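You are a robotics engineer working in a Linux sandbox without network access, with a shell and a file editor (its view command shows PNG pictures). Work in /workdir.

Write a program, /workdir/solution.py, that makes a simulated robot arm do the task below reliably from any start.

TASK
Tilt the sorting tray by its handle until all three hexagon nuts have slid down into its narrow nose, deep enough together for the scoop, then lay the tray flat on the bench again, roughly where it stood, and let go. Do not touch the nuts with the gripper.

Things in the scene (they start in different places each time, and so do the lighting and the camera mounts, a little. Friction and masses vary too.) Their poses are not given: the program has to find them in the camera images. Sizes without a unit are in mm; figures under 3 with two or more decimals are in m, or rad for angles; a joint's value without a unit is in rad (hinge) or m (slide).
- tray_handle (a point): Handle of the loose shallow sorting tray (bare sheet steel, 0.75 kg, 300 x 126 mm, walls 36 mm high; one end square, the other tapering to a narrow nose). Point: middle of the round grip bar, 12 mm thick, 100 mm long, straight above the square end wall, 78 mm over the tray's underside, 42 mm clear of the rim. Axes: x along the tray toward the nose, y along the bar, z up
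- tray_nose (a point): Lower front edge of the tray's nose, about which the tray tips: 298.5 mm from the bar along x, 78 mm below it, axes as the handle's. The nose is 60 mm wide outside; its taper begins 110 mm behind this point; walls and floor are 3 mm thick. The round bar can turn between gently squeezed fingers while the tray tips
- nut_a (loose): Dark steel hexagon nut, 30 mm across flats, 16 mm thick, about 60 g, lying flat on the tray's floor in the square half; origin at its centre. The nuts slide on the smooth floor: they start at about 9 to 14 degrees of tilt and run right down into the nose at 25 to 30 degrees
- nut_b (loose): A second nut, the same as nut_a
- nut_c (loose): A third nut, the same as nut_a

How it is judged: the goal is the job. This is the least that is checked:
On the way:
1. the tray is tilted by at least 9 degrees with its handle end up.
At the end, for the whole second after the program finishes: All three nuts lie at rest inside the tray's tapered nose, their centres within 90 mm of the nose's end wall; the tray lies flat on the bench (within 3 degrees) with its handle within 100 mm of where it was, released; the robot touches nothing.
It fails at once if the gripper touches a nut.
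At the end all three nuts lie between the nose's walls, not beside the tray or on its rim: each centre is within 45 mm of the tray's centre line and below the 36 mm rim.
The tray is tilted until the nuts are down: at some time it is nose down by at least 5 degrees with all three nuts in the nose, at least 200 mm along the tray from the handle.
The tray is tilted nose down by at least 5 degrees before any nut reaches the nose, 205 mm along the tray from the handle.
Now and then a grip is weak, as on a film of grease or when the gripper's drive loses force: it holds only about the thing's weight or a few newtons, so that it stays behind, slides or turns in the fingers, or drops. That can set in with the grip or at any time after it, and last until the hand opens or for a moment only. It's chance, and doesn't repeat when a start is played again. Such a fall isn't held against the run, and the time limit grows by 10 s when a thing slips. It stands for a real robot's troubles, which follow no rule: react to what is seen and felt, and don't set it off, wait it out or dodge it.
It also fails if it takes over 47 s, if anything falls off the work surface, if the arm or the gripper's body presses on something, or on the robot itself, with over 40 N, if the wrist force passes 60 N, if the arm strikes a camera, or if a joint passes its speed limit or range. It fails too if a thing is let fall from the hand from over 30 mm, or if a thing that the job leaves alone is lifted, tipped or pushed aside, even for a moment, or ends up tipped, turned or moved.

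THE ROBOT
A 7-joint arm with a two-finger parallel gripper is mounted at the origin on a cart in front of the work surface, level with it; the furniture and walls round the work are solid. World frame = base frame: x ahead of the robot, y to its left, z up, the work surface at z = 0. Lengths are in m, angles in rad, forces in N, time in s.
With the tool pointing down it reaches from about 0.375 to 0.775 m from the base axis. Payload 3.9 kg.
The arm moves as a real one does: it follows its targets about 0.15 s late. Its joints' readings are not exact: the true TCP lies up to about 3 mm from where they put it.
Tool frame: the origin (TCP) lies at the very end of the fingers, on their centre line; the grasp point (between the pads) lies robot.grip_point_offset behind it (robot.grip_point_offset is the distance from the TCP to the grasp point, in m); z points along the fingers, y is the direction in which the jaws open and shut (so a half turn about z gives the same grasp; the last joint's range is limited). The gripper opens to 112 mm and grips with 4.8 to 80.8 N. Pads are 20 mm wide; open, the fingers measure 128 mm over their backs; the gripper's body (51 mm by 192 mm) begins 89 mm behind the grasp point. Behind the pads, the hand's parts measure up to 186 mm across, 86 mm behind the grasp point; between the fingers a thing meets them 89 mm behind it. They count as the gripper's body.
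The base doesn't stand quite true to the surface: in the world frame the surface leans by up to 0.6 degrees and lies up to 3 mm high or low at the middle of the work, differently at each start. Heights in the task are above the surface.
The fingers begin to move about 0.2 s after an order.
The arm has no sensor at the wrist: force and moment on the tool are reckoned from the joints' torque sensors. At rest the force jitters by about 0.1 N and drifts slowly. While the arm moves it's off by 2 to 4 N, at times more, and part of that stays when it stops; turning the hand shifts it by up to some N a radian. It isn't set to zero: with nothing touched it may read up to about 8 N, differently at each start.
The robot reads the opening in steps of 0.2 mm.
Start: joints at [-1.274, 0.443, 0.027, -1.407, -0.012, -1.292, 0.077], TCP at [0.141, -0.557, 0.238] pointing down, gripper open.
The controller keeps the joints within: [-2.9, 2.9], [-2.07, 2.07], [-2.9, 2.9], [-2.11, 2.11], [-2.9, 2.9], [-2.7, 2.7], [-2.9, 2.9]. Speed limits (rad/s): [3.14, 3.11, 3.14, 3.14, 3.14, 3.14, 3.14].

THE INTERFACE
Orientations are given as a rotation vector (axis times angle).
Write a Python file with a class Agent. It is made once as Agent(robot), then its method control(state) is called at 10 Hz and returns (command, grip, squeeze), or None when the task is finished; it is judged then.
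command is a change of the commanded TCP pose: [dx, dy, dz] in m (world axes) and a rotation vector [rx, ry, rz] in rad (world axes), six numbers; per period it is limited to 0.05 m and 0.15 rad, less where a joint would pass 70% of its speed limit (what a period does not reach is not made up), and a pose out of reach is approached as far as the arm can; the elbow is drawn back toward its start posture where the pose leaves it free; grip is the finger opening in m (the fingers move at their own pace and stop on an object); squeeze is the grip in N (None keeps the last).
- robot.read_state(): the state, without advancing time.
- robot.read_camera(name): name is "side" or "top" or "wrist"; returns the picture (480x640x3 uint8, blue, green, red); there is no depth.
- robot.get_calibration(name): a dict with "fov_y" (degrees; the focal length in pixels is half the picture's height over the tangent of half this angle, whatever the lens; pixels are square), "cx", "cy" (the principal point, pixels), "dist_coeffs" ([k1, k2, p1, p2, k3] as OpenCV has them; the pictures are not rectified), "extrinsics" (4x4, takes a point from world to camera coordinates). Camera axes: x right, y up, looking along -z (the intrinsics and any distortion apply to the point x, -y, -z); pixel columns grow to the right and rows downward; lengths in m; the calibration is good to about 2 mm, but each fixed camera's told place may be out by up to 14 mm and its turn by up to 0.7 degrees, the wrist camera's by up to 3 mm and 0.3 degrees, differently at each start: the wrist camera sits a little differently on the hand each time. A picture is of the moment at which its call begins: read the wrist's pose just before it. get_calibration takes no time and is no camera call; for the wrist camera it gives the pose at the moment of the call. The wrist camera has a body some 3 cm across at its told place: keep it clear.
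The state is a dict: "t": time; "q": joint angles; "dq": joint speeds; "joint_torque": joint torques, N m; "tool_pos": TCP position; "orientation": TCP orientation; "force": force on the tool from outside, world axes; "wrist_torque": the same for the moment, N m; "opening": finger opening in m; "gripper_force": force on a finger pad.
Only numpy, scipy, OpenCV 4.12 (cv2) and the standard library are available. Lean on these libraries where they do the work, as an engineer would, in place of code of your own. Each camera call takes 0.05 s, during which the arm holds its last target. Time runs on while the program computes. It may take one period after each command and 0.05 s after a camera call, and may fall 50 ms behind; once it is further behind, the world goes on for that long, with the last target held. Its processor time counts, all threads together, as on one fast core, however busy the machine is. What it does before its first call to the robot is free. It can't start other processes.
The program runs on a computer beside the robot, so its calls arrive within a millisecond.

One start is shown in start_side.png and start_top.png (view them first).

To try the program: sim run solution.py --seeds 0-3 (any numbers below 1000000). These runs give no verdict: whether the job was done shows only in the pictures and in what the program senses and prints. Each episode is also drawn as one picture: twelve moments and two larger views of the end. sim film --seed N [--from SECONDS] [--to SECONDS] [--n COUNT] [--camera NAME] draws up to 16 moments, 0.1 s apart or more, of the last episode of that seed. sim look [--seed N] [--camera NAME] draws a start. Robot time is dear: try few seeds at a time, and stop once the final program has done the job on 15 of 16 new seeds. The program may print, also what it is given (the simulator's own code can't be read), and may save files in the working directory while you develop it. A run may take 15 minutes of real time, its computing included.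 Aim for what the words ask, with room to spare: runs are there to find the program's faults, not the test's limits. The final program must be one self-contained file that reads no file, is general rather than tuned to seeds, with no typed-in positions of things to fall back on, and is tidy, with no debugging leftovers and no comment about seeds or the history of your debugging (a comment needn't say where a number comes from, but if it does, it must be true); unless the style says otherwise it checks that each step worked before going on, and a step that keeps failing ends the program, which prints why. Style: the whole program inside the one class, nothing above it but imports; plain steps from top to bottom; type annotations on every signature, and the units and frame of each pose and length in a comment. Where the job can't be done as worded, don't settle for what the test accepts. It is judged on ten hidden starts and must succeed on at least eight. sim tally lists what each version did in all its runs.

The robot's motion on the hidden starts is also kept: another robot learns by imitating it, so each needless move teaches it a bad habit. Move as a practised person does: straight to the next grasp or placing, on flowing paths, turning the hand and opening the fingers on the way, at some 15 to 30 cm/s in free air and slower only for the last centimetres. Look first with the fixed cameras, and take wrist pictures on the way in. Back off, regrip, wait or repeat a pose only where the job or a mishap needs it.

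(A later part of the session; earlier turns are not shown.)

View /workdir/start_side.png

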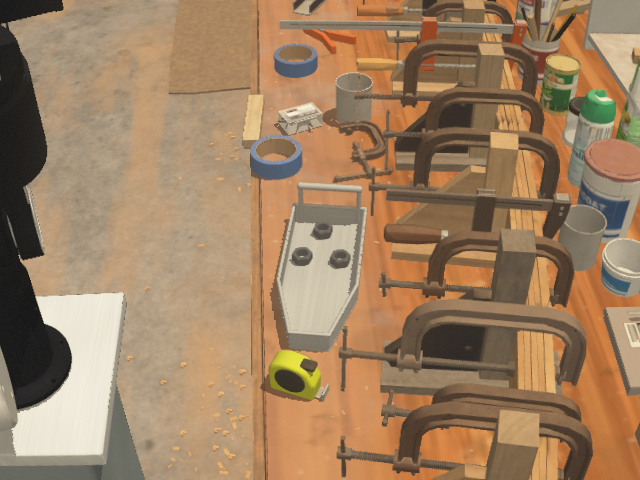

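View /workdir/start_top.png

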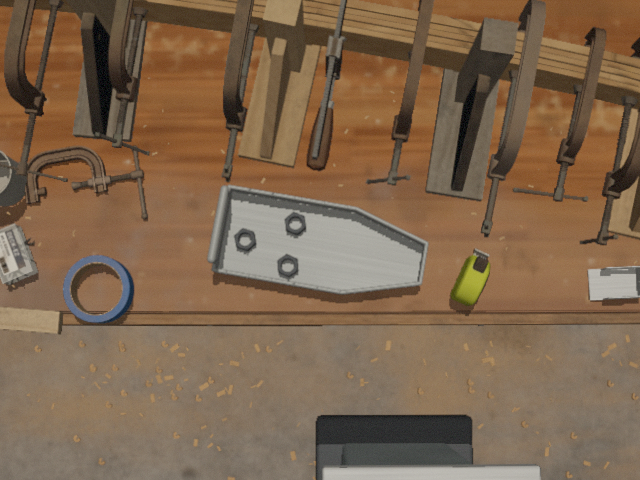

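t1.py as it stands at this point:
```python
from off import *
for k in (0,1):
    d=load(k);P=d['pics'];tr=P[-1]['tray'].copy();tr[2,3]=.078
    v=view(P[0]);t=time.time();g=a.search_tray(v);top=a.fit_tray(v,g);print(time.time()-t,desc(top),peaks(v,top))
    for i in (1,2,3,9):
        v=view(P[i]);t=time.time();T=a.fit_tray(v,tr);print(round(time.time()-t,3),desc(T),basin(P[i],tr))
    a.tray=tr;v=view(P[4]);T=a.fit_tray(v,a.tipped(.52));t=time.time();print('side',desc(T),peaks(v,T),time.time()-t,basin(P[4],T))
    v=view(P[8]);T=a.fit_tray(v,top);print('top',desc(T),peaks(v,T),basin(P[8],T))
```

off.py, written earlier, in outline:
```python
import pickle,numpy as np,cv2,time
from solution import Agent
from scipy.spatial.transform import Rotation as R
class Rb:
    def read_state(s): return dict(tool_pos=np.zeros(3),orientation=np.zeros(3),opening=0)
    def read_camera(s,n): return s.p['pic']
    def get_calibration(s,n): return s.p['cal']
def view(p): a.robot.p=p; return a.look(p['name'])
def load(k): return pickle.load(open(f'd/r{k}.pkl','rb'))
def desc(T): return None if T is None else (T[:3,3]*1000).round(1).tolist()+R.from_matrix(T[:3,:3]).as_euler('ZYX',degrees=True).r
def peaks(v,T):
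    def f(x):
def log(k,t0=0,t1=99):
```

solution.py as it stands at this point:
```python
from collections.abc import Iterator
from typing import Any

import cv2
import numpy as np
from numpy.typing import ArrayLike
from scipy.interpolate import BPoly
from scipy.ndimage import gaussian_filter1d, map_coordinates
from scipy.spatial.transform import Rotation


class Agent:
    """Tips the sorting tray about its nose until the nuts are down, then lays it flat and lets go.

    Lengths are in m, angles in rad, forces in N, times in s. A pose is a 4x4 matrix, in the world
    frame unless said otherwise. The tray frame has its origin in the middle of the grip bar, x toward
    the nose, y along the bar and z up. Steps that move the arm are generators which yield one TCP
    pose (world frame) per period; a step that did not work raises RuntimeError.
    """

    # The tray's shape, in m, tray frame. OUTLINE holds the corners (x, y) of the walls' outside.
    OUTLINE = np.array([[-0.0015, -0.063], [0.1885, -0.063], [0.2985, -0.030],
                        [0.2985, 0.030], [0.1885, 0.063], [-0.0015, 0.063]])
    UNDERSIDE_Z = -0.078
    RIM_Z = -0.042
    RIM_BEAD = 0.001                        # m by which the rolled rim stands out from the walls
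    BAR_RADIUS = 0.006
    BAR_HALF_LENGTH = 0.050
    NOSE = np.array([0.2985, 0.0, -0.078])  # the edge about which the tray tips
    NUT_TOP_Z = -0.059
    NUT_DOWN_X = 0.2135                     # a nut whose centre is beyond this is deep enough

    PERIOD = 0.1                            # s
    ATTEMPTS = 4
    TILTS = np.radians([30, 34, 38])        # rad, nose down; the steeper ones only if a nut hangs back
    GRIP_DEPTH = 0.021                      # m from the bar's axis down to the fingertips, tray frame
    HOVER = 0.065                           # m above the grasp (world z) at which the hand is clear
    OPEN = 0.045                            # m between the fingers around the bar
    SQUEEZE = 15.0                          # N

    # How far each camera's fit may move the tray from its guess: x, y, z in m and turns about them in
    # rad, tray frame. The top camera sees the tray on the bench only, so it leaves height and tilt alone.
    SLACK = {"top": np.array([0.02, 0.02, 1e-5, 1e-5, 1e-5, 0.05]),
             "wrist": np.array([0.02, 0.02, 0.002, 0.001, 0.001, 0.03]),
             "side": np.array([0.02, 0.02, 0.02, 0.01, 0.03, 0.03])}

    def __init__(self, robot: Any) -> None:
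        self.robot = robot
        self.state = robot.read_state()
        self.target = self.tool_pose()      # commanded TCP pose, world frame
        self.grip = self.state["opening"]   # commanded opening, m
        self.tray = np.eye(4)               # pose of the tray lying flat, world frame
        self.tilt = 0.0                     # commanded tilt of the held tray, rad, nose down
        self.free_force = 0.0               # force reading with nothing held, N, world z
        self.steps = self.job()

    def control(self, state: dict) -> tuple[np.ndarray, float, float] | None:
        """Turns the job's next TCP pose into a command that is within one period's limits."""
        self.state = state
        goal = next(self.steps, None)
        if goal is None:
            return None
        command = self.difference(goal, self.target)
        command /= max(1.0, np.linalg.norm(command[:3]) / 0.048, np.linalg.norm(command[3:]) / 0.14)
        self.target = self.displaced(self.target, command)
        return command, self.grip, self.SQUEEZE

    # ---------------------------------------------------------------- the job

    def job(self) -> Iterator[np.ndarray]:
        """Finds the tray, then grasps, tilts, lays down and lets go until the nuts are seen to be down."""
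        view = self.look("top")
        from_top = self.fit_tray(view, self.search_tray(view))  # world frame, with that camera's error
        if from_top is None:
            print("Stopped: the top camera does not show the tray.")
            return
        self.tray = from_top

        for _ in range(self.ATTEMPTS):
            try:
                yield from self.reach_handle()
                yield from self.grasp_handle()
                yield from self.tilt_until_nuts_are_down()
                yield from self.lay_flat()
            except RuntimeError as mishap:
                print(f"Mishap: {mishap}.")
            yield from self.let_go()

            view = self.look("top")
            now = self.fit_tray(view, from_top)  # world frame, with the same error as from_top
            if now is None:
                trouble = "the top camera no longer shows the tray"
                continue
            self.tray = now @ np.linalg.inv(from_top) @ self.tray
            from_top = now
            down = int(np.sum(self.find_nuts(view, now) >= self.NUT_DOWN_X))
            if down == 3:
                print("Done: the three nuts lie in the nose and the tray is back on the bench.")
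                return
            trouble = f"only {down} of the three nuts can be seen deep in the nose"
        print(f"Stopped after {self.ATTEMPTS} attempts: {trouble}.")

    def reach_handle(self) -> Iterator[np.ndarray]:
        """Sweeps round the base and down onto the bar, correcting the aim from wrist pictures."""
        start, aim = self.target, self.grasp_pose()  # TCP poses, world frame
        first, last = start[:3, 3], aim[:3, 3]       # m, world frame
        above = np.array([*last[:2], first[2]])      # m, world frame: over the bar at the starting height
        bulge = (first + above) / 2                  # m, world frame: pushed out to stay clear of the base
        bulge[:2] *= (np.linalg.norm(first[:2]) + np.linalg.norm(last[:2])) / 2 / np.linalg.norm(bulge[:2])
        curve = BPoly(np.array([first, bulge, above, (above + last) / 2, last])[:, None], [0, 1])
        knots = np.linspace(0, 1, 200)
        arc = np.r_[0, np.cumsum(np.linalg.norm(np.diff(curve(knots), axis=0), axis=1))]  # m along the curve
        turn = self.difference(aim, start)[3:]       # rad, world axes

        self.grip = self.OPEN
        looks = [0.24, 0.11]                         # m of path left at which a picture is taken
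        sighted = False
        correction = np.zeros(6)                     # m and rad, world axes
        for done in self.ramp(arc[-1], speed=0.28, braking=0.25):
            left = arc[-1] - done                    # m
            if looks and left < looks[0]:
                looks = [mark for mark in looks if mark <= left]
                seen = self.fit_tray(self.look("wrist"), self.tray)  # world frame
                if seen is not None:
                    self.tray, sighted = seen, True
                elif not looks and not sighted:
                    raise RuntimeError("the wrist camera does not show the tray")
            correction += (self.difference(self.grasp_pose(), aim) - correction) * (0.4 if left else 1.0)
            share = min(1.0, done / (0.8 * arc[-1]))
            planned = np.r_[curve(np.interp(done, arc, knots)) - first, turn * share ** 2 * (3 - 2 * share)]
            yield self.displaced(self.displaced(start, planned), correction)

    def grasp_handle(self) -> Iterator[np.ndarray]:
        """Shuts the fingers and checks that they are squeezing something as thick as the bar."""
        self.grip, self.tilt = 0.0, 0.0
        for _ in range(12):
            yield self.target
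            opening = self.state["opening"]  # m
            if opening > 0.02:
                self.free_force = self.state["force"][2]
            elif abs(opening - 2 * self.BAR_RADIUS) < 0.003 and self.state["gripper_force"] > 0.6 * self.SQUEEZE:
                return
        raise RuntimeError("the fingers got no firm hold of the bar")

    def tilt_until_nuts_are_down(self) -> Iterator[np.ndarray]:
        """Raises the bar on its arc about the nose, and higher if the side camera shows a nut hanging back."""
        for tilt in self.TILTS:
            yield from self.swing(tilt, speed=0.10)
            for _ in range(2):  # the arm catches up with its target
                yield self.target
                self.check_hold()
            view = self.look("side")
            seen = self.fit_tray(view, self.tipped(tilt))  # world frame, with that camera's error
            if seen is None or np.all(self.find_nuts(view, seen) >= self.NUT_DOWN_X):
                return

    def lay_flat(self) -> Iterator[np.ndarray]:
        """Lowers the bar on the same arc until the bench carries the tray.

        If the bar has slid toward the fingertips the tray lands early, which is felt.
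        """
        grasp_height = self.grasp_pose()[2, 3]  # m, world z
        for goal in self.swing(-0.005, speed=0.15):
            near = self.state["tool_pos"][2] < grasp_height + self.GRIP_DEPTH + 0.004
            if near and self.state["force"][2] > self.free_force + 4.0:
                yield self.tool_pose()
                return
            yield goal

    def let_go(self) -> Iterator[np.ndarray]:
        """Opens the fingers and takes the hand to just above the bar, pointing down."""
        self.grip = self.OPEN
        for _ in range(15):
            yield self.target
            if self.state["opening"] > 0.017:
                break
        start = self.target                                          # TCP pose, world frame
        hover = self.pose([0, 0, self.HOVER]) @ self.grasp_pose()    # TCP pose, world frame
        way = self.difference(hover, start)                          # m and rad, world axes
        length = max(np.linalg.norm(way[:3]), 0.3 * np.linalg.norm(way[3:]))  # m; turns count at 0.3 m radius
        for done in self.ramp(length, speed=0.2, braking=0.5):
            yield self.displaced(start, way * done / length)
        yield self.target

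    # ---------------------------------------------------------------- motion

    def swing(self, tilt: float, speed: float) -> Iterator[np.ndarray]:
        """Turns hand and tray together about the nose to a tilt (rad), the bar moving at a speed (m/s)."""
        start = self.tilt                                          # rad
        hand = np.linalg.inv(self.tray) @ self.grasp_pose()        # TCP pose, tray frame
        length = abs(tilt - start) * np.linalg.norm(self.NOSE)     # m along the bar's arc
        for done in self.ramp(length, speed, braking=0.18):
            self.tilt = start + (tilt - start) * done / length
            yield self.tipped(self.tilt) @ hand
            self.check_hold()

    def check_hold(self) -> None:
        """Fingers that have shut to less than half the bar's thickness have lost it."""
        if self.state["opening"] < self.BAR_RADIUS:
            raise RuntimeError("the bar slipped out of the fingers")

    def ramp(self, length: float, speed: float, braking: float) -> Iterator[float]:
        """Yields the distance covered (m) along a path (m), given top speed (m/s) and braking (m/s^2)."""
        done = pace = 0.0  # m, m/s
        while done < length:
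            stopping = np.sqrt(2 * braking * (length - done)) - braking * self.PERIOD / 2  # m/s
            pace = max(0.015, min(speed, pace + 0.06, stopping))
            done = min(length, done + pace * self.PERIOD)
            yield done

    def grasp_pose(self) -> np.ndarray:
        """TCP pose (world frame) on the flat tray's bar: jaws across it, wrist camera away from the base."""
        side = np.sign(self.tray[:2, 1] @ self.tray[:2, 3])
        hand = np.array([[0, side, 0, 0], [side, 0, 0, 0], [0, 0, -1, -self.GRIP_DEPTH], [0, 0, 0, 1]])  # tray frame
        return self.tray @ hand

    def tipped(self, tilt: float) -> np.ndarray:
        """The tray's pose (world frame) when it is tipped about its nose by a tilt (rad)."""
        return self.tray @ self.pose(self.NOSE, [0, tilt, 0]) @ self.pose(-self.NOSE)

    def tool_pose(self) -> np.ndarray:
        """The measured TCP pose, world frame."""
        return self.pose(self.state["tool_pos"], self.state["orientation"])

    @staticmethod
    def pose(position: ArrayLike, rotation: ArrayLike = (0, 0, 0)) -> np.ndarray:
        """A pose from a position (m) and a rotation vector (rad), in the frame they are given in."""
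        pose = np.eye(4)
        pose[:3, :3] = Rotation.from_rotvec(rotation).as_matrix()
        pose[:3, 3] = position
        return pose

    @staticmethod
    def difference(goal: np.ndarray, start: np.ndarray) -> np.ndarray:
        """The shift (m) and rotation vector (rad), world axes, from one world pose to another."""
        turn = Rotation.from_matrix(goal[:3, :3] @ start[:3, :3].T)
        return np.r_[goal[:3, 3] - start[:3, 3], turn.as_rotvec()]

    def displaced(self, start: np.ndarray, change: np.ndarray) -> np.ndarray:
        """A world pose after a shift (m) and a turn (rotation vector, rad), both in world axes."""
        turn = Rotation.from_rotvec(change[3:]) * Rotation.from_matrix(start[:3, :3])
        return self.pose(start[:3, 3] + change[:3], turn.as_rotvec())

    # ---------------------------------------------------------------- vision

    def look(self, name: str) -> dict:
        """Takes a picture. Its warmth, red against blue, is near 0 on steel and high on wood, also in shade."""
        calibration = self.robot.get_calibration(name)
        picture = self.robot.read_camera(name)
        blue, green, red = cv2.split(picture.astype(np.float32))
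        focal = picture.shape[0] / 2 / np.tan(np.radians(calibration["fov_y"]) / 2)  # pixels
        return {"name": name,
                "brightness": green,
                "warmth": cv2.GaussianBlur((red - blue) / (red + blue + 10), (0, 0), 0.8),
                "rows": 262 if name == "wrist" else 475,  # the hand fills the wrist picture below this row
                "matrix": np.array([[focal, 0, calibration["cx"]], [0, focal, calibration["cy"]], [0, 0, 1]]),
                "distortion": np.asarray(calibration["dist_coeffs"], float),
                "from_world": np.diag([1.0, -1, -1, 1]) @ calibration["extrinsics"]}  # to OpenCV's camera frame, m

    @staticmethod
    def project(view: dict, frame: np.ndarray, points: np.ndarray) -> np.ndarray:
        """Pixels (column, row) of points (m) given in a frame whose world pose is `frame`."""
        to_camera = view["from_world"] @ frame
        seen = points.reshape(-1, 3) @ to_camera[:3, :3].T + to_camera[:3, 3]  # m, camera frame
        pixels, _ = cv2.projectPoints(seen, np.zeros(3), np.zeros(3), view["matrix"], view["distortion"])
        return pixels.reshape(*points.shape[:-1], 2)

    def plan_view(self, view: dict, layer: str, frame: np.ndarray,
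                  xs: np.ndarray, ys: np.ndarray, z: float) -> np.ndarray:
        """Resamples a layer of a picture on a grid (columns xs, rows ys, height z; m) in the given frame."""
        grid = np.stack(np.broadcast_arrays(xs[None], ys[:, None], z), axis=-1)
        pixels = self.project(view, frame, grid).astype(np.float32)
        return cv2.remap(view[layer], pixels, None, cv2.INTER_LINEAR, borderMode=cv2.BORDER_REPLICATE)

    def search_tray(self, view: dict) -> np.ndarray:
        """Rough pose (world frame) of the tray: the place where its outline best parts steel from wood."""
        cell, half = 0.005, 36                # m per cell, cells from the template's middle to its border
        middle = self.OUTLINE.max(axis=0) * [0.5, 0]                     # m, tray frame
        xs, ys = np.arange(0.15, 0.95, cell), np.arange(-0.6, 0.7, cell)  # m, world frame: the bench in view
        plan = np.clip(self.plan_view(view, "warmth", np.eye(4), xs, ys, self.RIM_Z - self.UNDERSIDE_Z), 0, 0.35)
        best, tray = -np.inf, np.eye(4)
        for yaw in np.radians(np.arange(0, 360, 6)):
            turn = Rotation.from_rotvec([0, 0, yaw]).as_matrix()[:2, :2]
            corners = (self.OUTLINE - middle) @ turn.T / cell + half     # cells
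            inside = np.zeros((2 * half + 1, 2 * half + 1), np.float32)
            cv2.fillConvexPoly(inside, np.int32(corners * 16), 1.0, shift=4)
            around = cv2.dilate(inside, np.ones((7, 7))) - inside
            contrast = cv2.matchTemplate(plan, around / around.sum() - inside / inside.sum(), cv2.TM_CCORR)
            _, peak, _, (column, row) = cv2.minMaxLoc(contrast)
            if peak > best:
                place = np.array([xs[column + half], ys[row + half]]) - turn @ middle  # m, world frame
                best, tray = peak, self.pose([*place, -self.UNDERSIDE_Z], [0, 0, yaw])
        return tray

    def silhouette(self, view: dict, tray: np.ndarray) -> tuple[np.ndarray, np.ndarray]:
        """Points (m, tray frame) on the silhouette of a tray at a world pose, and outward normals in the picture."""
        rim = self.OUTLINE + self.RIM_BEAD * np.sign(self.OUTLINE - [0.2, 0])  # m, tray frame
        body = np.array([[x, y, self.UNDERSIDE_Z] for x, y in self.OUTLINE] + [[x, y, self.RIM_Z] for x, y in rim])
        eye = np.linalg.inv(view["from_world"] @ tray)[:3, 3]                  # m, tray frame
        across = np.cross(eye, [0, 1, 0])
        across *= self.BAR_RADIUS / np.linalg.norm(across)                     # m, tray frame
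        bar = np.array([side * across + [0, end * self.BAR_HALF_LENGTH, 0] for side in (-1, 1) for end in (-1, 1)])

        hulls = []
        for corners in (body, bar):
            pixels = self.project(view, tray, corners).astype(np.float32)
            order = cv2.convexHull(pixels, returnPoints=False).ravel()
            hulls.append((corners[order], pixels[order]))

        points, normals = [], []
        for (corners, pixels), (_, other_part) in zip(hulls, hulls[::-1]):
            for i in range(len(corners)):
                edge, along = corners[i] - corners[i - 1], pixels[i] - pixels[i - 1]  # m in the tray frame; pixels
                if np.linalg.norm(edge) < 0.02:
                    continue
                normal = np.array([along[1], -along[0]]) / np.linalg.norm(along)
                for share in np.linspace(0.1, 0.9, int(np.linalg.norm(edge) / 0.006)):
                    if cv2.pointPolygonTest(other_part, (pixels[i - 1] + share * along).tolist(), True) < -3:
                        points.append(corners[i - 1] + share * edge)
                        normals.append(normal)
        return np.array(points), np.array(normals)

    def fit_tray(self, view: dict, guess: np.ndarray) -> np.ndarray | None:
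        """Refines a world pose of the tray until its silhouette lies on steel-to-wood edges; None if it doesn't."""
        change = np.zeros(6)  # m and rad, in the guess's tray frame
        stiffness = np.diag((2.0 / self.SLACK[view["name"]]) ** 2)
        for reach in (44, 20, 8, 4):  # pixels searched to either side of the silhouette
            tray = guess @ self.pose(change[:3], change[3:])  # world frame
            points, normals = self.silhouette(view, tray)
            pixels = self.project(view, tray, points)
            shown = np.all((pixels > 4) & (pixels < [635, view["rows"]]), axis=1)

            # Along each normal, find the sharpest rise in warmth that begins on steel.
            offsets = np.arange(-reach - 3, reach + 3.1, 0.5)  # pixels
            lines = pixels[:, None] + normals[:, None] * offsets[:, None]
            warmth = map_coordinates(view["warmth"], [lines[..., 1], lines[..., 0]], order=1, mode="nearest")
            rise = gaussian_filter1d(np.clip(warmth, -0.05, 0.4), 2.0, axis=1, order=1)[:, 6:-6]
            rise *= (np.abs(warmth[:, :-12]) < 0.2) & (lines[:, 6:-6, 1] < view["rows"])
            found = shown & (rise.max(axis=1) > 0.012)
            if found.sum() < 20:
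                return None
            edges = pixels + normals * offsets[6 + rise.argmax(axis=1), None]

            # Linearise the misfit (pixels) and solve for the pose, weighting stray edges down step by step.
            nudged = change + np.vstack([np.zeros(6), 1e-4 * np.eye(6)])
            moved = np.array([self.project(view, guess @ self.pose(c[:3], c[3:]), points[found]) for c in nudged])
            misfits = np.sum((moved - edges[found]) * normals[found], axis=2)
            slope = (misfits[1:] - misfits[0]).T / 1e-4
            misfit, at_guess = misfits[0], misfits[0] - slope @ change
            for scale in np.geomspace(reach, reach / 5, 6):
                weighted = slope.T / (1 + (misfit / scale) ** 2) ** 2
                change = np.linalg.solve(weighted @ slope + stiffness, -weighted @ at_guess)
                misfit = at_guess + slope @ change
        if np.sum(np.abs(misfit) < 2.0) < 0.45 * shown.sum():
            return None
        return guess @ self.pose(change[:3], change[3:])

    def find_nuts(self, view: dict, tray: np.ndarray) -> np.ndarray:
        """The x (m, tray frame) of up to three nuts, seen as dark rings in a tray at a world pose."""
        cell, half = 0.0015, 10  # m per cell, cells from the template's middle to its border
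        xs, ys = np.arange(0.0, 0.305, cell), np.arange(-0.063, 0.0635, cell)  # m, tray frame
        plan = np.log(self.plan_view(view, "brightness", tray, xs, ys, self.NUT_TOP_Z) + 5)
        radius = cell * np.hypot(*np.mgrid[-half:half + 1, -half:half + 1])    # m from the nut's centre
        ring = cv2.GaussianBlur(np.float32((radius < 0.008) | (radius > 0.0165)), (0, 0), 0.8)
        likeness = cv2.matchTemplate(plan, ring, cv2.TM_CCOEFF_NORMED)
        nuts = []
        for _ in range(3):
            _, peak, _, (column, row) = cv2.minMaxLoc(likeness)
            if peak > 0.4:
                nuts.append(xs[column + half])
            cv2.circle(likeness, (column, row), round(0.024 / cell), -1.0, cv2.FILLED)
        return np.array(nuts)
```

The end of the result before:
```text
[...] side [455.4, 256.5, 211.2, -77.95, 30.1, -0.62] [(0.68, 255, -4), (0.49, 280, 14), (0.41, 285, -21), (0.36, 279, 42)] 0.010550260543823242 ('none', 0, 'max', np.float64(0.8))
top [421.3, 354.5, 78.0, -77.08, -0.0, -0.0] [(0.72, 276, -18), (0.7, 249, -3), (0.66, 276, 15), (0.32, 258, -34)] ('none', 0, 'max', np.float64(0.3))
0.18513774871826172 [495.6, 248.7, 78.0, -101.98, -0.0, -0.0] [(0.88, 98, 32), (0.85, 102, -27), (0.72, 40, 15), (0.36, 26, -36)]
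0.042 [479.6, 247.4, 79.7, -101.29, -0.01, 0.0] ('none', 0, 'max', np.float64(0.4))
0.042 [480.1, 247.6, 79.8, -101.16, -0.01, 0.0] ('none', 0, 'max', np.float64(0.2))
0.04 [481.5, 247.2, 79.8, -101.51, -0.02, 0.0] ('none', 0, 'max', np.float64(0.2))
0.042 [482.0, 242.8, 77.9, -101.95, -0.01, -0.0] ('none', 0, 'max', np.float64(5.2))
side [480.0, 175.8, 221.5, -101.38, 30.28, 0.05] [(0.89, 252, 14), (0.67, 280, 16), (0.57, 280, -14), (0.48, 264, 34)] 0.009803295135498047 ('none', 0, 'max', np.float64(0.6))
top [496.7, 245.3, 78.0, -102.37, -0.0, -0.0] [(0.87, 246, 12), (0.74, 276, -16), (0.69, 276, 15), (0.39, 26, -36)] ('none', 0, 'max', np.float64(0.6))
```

```bash
cd /workdir; python3 - <<'E'
s=open('solution.py').read()
s=s.replace('''        nuts = []
''','''        half_width = np.interp(xs[half:-half], *self.OUTLINE[:2:-1].T)         # m, at each x
        likeness[np.abs(ys[half:-half, None]) > half_width - 0.014] = -1.0     # no room for a nut there
        nuts = []
''').replace("peak > 0.4:","peak > 0.5:")
open('solution.py','w').write(s)
E
python3 t1.py | grep -E "side|top"; cat solution.py tail.py > dev.py; sim run dev.py --seeds 10-14
```

```text
side [455.4, 256.5, 211.2, -77.95, 30.1, -0.62] [(0.68, 255, -4), (0.49, 280, 14), (0.39, 286, -20), (0.3, 21, -2)] 0.009737014770507812 ('none', 0, 'max', np.float64(0.8))
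top [421.3, 354.5, 78.0, -77.08, -0.0, -0.0] [(0.72, 276, -18), (0.7, 249, -3), (0.66, 276, 15), (0.3, 254, 26)] ('none', 0, 'max', np.float64(0.3))
side [480.0, 175.8, 221.5, -101.38, 30.28, 0.05] [(0.89, 252, 14), (0.67, 280, 16), (0.57, 280, -14), (0.45, 129, 10)] 0.010075807571411133 ('none', 0, 'max', np.float64(0.6))
top [496.7, 245.3, 78.0, -102.37, -0.0, -0.0] [(0.87, 246, 12), (0.74, 276, -16), (0.69, 276, 15), (0.39, 26, -36)] ('none', 0, 'max', np.float64(0.6))
seed 10: ran (11.35 s)
  peaks (forces smoothed over 0.04 s; joint_speed as a share of its limit): {'wrist_N': 6.25, 'joint_speed': 0.24}
  printed:
    3 0.0 top [503.8, 240.2, 78.0, -100.4, -0.0, -0.0]
    3 2.85 wrist [502.1, 237.8, 80.5, -99.7, -0.0, -0.0]
    3 3.4 wrist [502.7, 237.6, 80.8, -99.7, -0.0, -0.0]
    3 7.25 side [489.0, 171.2, 228.2, -100.1, 30.4, -0.1]
       nuts [252. 280. 282.]
    3 10.0 top [504.8, 240.3, 78.0, -100.4, -0.0, -0.0]
       nuts [244. 276. 274.]
    Done: the three nuts lie in the nose and the tray is back on the bench.
seed 11: ran (11.45 s)
  peaks (forces smoothed over 0.04 s; joint_speed as a share of its limit): {'wrist_N': 7.01, 'joint_speed': 0.26}
  printed:
    5 0.0 top [467.1, 273.2, 78.0, -103.4, -0.0, -0.0]
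    5 2.85 wrist [478.8, 274.4, 79.6, -103.2, -0.0, 0.0]
    5 3.4 wrist [480.0, 275.5, 81.4, -103.0, -0.0, 0.0]
    5 7.35 side [468.4, 194.7, 226.9, -103.1, 30.4, 0.0]
       nuts [252. 280.]
    5 10.1 top [467.8, 270.5, 78.0, -103.7, -0.0, -0.0]
       nuts [278. 249. 278.]
    Done: the three nuts lie in the nose and the tray is back on the bench.
seed 12: ran (11.65 s)
  peaks (forces smoothed over 0.04 s; joint_speed as a share of its limit): {'wrist_N': 6.71, 'joint_speed': 0.25}
  printed:
    2 0.0 top [479.6, 348.8, 78.0, -99.6, -0.0, -0.0]
    2 3.15 wrist [475.5, 343.2, 78.5, -98.7, -0.0, -0.0]
    2 3.7 wrist [476.2, 340.1, 80.4, -98.7, -0.0, -0.0]
    2 7.55 side [453.9, 261.0, 220.5, -99.0, 30.1, -0.1]
       nuts [254. 282.]
    2 10.3 top [481.2, 347.1, 78.0, -99.7, -0.0, -0.0]
       nuts [248. 278. 278.]
    Done: the three nuts lie in the nose and the tray is back on the bench.
seed 13: ran (11.65 s)
  peaks (forces smoothed over 0.04 s; joint_speed as a share of its limit): {'wrist_N': 7.26, 'joint_speed': 0.24}
  printed:
    4 0.0 top [506.5, 334.5, 78.0, -96.9, -0.0, -0.0]
    4 3.15 wrist [491.3, 325.7, 80.1, -96.5, -0.0, 0.0]
    4 3.7 wrist [492.3, 324.8, 83.1, -96.5, -0.0, 0.0]
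    4 7.55 side [481.5, 240.2, 227.6, -97.6, 29.8, -0.6]
       nuts [254.]
    4 10.3 top [507.7, 329.1, 78.0, -97.2, -0.0, -0.0]
       nuts [276. 276. 248.]
    Done: the three nuts lie in the nose and the tray is back on the bench.
seed 14: ran (11.35 s)
  peaks (forces smoothed over 0.04 s; joint_speed as a share of its limit): {'wrist_N': 5.96, 'joint_speed': 0.23}
  printed:
    6 0.0 top [445.0, 269.5, 78.0, -79.2, -0.0, -0.0]
    6 2.85 wrist [444.7, 255.1, 82.3, -79.3, -0.0, -0.0]
    6 3.4 wrist [445.8, 255.5, 82.4, -79.3, -0.0, -0.0]
    6 7.25 side [458.9, 171.8, 211.8, -79.3, 29.9, -0.0]
       nuts []
    6 10.0 top [447.0, 265.3, 78.0, -79.3, -0.0, -0.0]
       nuts [276. 248. 274.]
    Done: the three nuts lie in the nose and the tray is back on the bench.
seed 10 drawn, picture: /workdir/pics/film_11_10.png
seed 11 drawn, picture: /workdir/pics/film_11_11.png
seed 12 drawn, picture: /workdir/pics/film_11_12.png
seed 13 drawn, picture: /workdir/pics/film_11_13.png
seed 14 drawn, picture: /workdir/pics/film_11_14.png
5 run
```

```bash
cd /workdir; cat > t2.py <<'E'
from off import *
import sys
rows=[]
for k in map(int,sys.argv[1:]):
    P=load(k)['pics'];r=[]
    for p in P[1:]:
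        if p['name']!='wrist' and p['fit'] is not None:
            v=view(p);print(k,p['name'],peaks(v,p['fit']))
            xs=np.arange(.12,.32,.0005);ys=np.arange(-.07,.07,.0005)
            g=np.stack(np.broadcast_arrays(xs[None],ys[:,None],-.059),-1)
            im=cv2.remap(p['pic'],a.project(v,p['fit'],g).astype(np.float32),None,cv2.INTER_CUBIC)
            cv2.putText(im,f"{k} {p['name']}",(5,20),0,.6,(0,0,255),2);r.append(im)
    rows+=r
while len(rows)%4: rows.append(rows[0]*0)
cv2.imwrite('m.png',np.vstack([np.hstack(rows[i:i+4]) for i in range(0,len(rows),4)]))
E
python3 t2.py 2 3 4 5 6; python3 -c "
from off import *
log(4,4.2,5.8);print();log(4,7,11)"; sim tally
```

View /workdir/m.png

```text
2 side [(0.8, 254, -15), (0.53, 282, -15), (0.45, 30, 36), (0.4, 280, 16)]
2 top [(0.87, 248, -18), (0.81, 278, -18), (0.76, 278, 15), (0.31, 256, 27)]
3 side [(0.79, 252, -22), (0.68, 280, 15), (0.63, 282, -15), (0.49, 24, 44)]
3 top [(0.86, 244, -26), (0.82, 276, -18), (0.77, 274, 14), (0.52, 256, -3)]
4 side [(0.62, 254, 24), (0.5, 282, -14), (0.37, 286, 15), (0.34, 204, -12)]
4 top [(0.88, 276, -16), (0.81, 276, 14), (0.8, 248, 21), (0.43, 256, -2)]
5 side [(0.73, 252, 24), (0.65, 280, -15), (0.47, 280, 15), (0.35, 102, -2)]
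5 top [(0.75, 278, 14), (0.72, 249, 21), (0.72, 278, -16), (0.28, 258, -2)]
6 side [(0.47, 254, -6), (0.39, 27, -24), (0.36, 39, -45), (0.35, 180, 48)]
6 top [(0.81, 276, 16), (0.77, 248, -4), (0.77, 274, -16), (0.28, 118, 36)]
4.25 [491.5 319.3 112.6] [  0.8   5.3 -32.5] [1.6 4.2 3.1] 44.9 0.0 0.045
4.35 [493.7 323.6  99.3] [ -1.4   1.2 -27.4] [1.  4.1 2. ] 44.9 0.0 0.045
4.45 [494.  324.8  87.3] [ -1.7  -0.  -21.2] [-0.   3.2  1.8] 44.9 0.0 0.045
4.55 [493.7 324.3  77.5] [ -1.4   0.5 -14.6] [-0.1  5.   2.1] 44.9 0.0 0.045
4.65 [494.  323.7  70.5] [-1.6  1.1 -8.4] [-0.4  4.2  0.9] 44.9 0.0 0.045
4.75 [493.3 323.9  66. ] [-1.   0.9 -3.9] [-0.9  4.4  0.9] 44.9 0.0 0.0
4.85 [492.7 324.   63.8] [-0.4  0.8 -1.7] [0.3 4.8 1.4] 44.9 0.0 0.0
4.95 [491.8 323.6  62.6] [ 0.5  1.2 -0.6] [0.5 4.5 1.4] 44.9 0.0 0.0
5.05 [490.8 323.   61.9] [1.5 1.7 0.2] [0.2 4.5 1.8] 37.3 0.0 0.0
5.15 [490.5 322.9  61.6] [1.8 1.9 0.4] [0.5 4.3 2. ] 25.3 0.0 0.0
5.25 [491.3 324.4  62. ] [1.1 0.3 0. ] [-0.4  6.2  0.3] 12.9 0.8 0.0
5.35 [491.6 324.2  62. ] [ 0.6 -0.6  5.8] [-1.1  4.9 -0.3] 11.6 15.0 0.0
5.45 [491.2 323.9  62. ] [ 0.7 -2.5 15.4] [-0.6  5.1  0.2] 11.6 15.0 0.0
5.55 [490.5 325.4  63.3] [ 1.2 -6.4 23.7] [ 0.7  3.4 -5.7] 11.6 15.0 0.0
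5.65 [490.3 324.7  70.7] [ 1.1 -8.5 25.7] [ 0.   6.  -5.8] 11.6 15.0 0.0
5.75 [491.6 320.5  81.1] [-0.6 -7.4 24.7] [ 0.9  4.7 -4.8] 11.6 15.0 0.0

7.05 [487.4 267.  192.7] [-2.7 -9.2  9.8] [ 1.6  2.2 -5.1] 11.6 15.0 0.0
7.15 [487.2 263.3 197.3] [-2.6 -6.5  6.3] [ 1.4  2.7 -5.7] 11.6 15.0 0.0
7.25 [486.4 260.5 200.6] [-1.8 -3.7  3.1] [ 0.3  2.8 -4.9] 11.6 15.0 0.0
7.35 [485.8 258.5 202.8] [-1.2 -1.7  0.9] [ 0.5  3.7 -4.3] 11.6 15.0 0.0
7.45 [485.5 257.3 203.8] [-0.9 -0.5 -0.1] [ 0.6  4.7 -4.2] 11.6 15.0 0.0
7.55 [485.6 255.3 204. ] [-0.6  5.2 -4.8] [ 1.1  4.4 -4.2] 11.6 15.0 0.0
7.70 [485.2 254.3 203.7] [  0.6  13.6 -13.8] [ 1.1  0.8 -6.7] 11.6 15.0 0.0
7.80 [482.5 257.3 201.7] [  4.4  19.2 -23.7] [ 0.5  2.8 -4.7] 11.6 15.1 0.0
7.90 [482.9 262.9 195.6] [  4.8  21.7 -29.9] [-0.2  2.3 -4.8] 11.6 15.1 0.0
8.00 [483.7 270.7 185.7] [  4.9  21.3 -32.8] [-0.1  3.2 -4.3] 11.6 15.1 0.0
8.10 [484.3 279.1 174.1] [  5.1  19.8 -34.3] [-0.5  3.7 -2.7] 11.6 15.1 0.0
8.20 [485.  286.8 161.8] [  5.1  18.2 -35.3] [ 0.7  4.3 -3.5] 11.6 15.1 0.0
8.30 [485.8 294.  149. ] [  4.9  16.6 -36.2] [ 1.8  5.7 -4.3] 11.6 15.0 0.0
8.40 [486.8 300.6 135.9] [  4.5  14.3 -35.4] [ 0.8  4.1 -3.8] 11.6 15.0 0.0
8.50 [488.7 306.7 122.6] [  2.9  11.4 -32.8] [ 0.5  3.2 -4.3] 11.6 15.0 0.0
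8.60 [489.5 312.  109.9] [  2.3   8.7 -29.2] [ 0.1  4.7 -4.3] 11.6 15.0 0.0
8.70 [489.9 316.1  98.5] [  2.2   6.3 -25.3] [ 0.5  3.9 -4.1] 11.6 15.0 0.0
8.80 [490.2 319.2  88.7] [  2.    4.4 -21.2] [ 0.2  4.6 -3.8] 11.6 15.0 0.0
8.90 [490.8 321.6  80.5] [  1.5   2.9 -17. ] [-0.9  4.9 -3.3] 11.6 15.0 0.0
9.00 [491.6 323.2  73.2] [  0.8   1.7 -12.1] [ 1.2  5.6 -3.3] 11.6 15.0 0.0
9.10 [491.8 324.1  67.4] [ 0.6  0.9 -6.8] [ 0.   6.3 -3.5] 11.6 15.0 0.0
9.20 [491.9 324.6  63.7] [ 0.4  0.5 -3.1] [-0.2  5.  -4.5] 11.6 15.0 0.045
9.30 [492.1 324.8  62. ] [ 0.3  0.3 -1.4] [-0.2  4.4 -4.1] 11.6 15.0 0.045
9.40 [492.4 324.6  61.9] [-0.1  0.4 -1.3] [-0.7  4.  -1.8] 11.6 15.0 0.045
9.50 [493.1 324.5  62.2] [-0.7  0.6  4.4] [-0.3  3.6  1. ] 19.2 0.0 0.045
9.60 [493.  324.2  62.4] [-0.7  0.8 16.1] [-0.1  3.8  0.9] 31.2 0.0 0.045
9.70 [491.9 323.3  63.6] [ 0.4  1.6 33. ] [0.7 3.8 0.6] 42.3 0.0 0.045
9.80 [491.4 322.5  71.3] [ 1.   2.3 40.2] [1.1 3.8 0.6] 44.7 0.0 0.045
9.90 [492.2 323.3  87.5] [ 0.1  1.5 34. ] [1.3 3.9 1.9] 44.9 0.0 0.045
10.00 [492.8 324.3 104.2] [-0.5  0.5 22.2] [0.4 4.2 1.8] 44.9 0.0 0.045
10.10 [492.8 324.8 116.7] [-0.4 -0.  10.3] [0.4 3.6 2.1] 44.9 0.0 0.045
10.20 [492.5 325.  123.9] [-0.2 -0.2  3.1] [0.1 4.5 1.1] 44.9 0.0 0.045
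10.30 [492.1 325.  126.6] [ 0.2 -0.3  0.5] [0.1 5.  1.1] 44.9 0.0 0.045
version 1, probe.py: 4 runs, on seeds 0-3; peak wrist force 0 N, highest fall 0 mm, largest shift of a thing to be left alone 0 mm
version 2, dev.py: 2 runs, on seeds 1-2; peak wrist force 6 N, highest fall 6 mm, largest shift of a thing to be left alone 0 mm
version 3, dev.py: 5 runs, on seeds 10-14; peak wrist force 7 N, highest fall 6 mm, largest shift of a thing to be left alone 0 mm
The program as it stands hasn't run.
```

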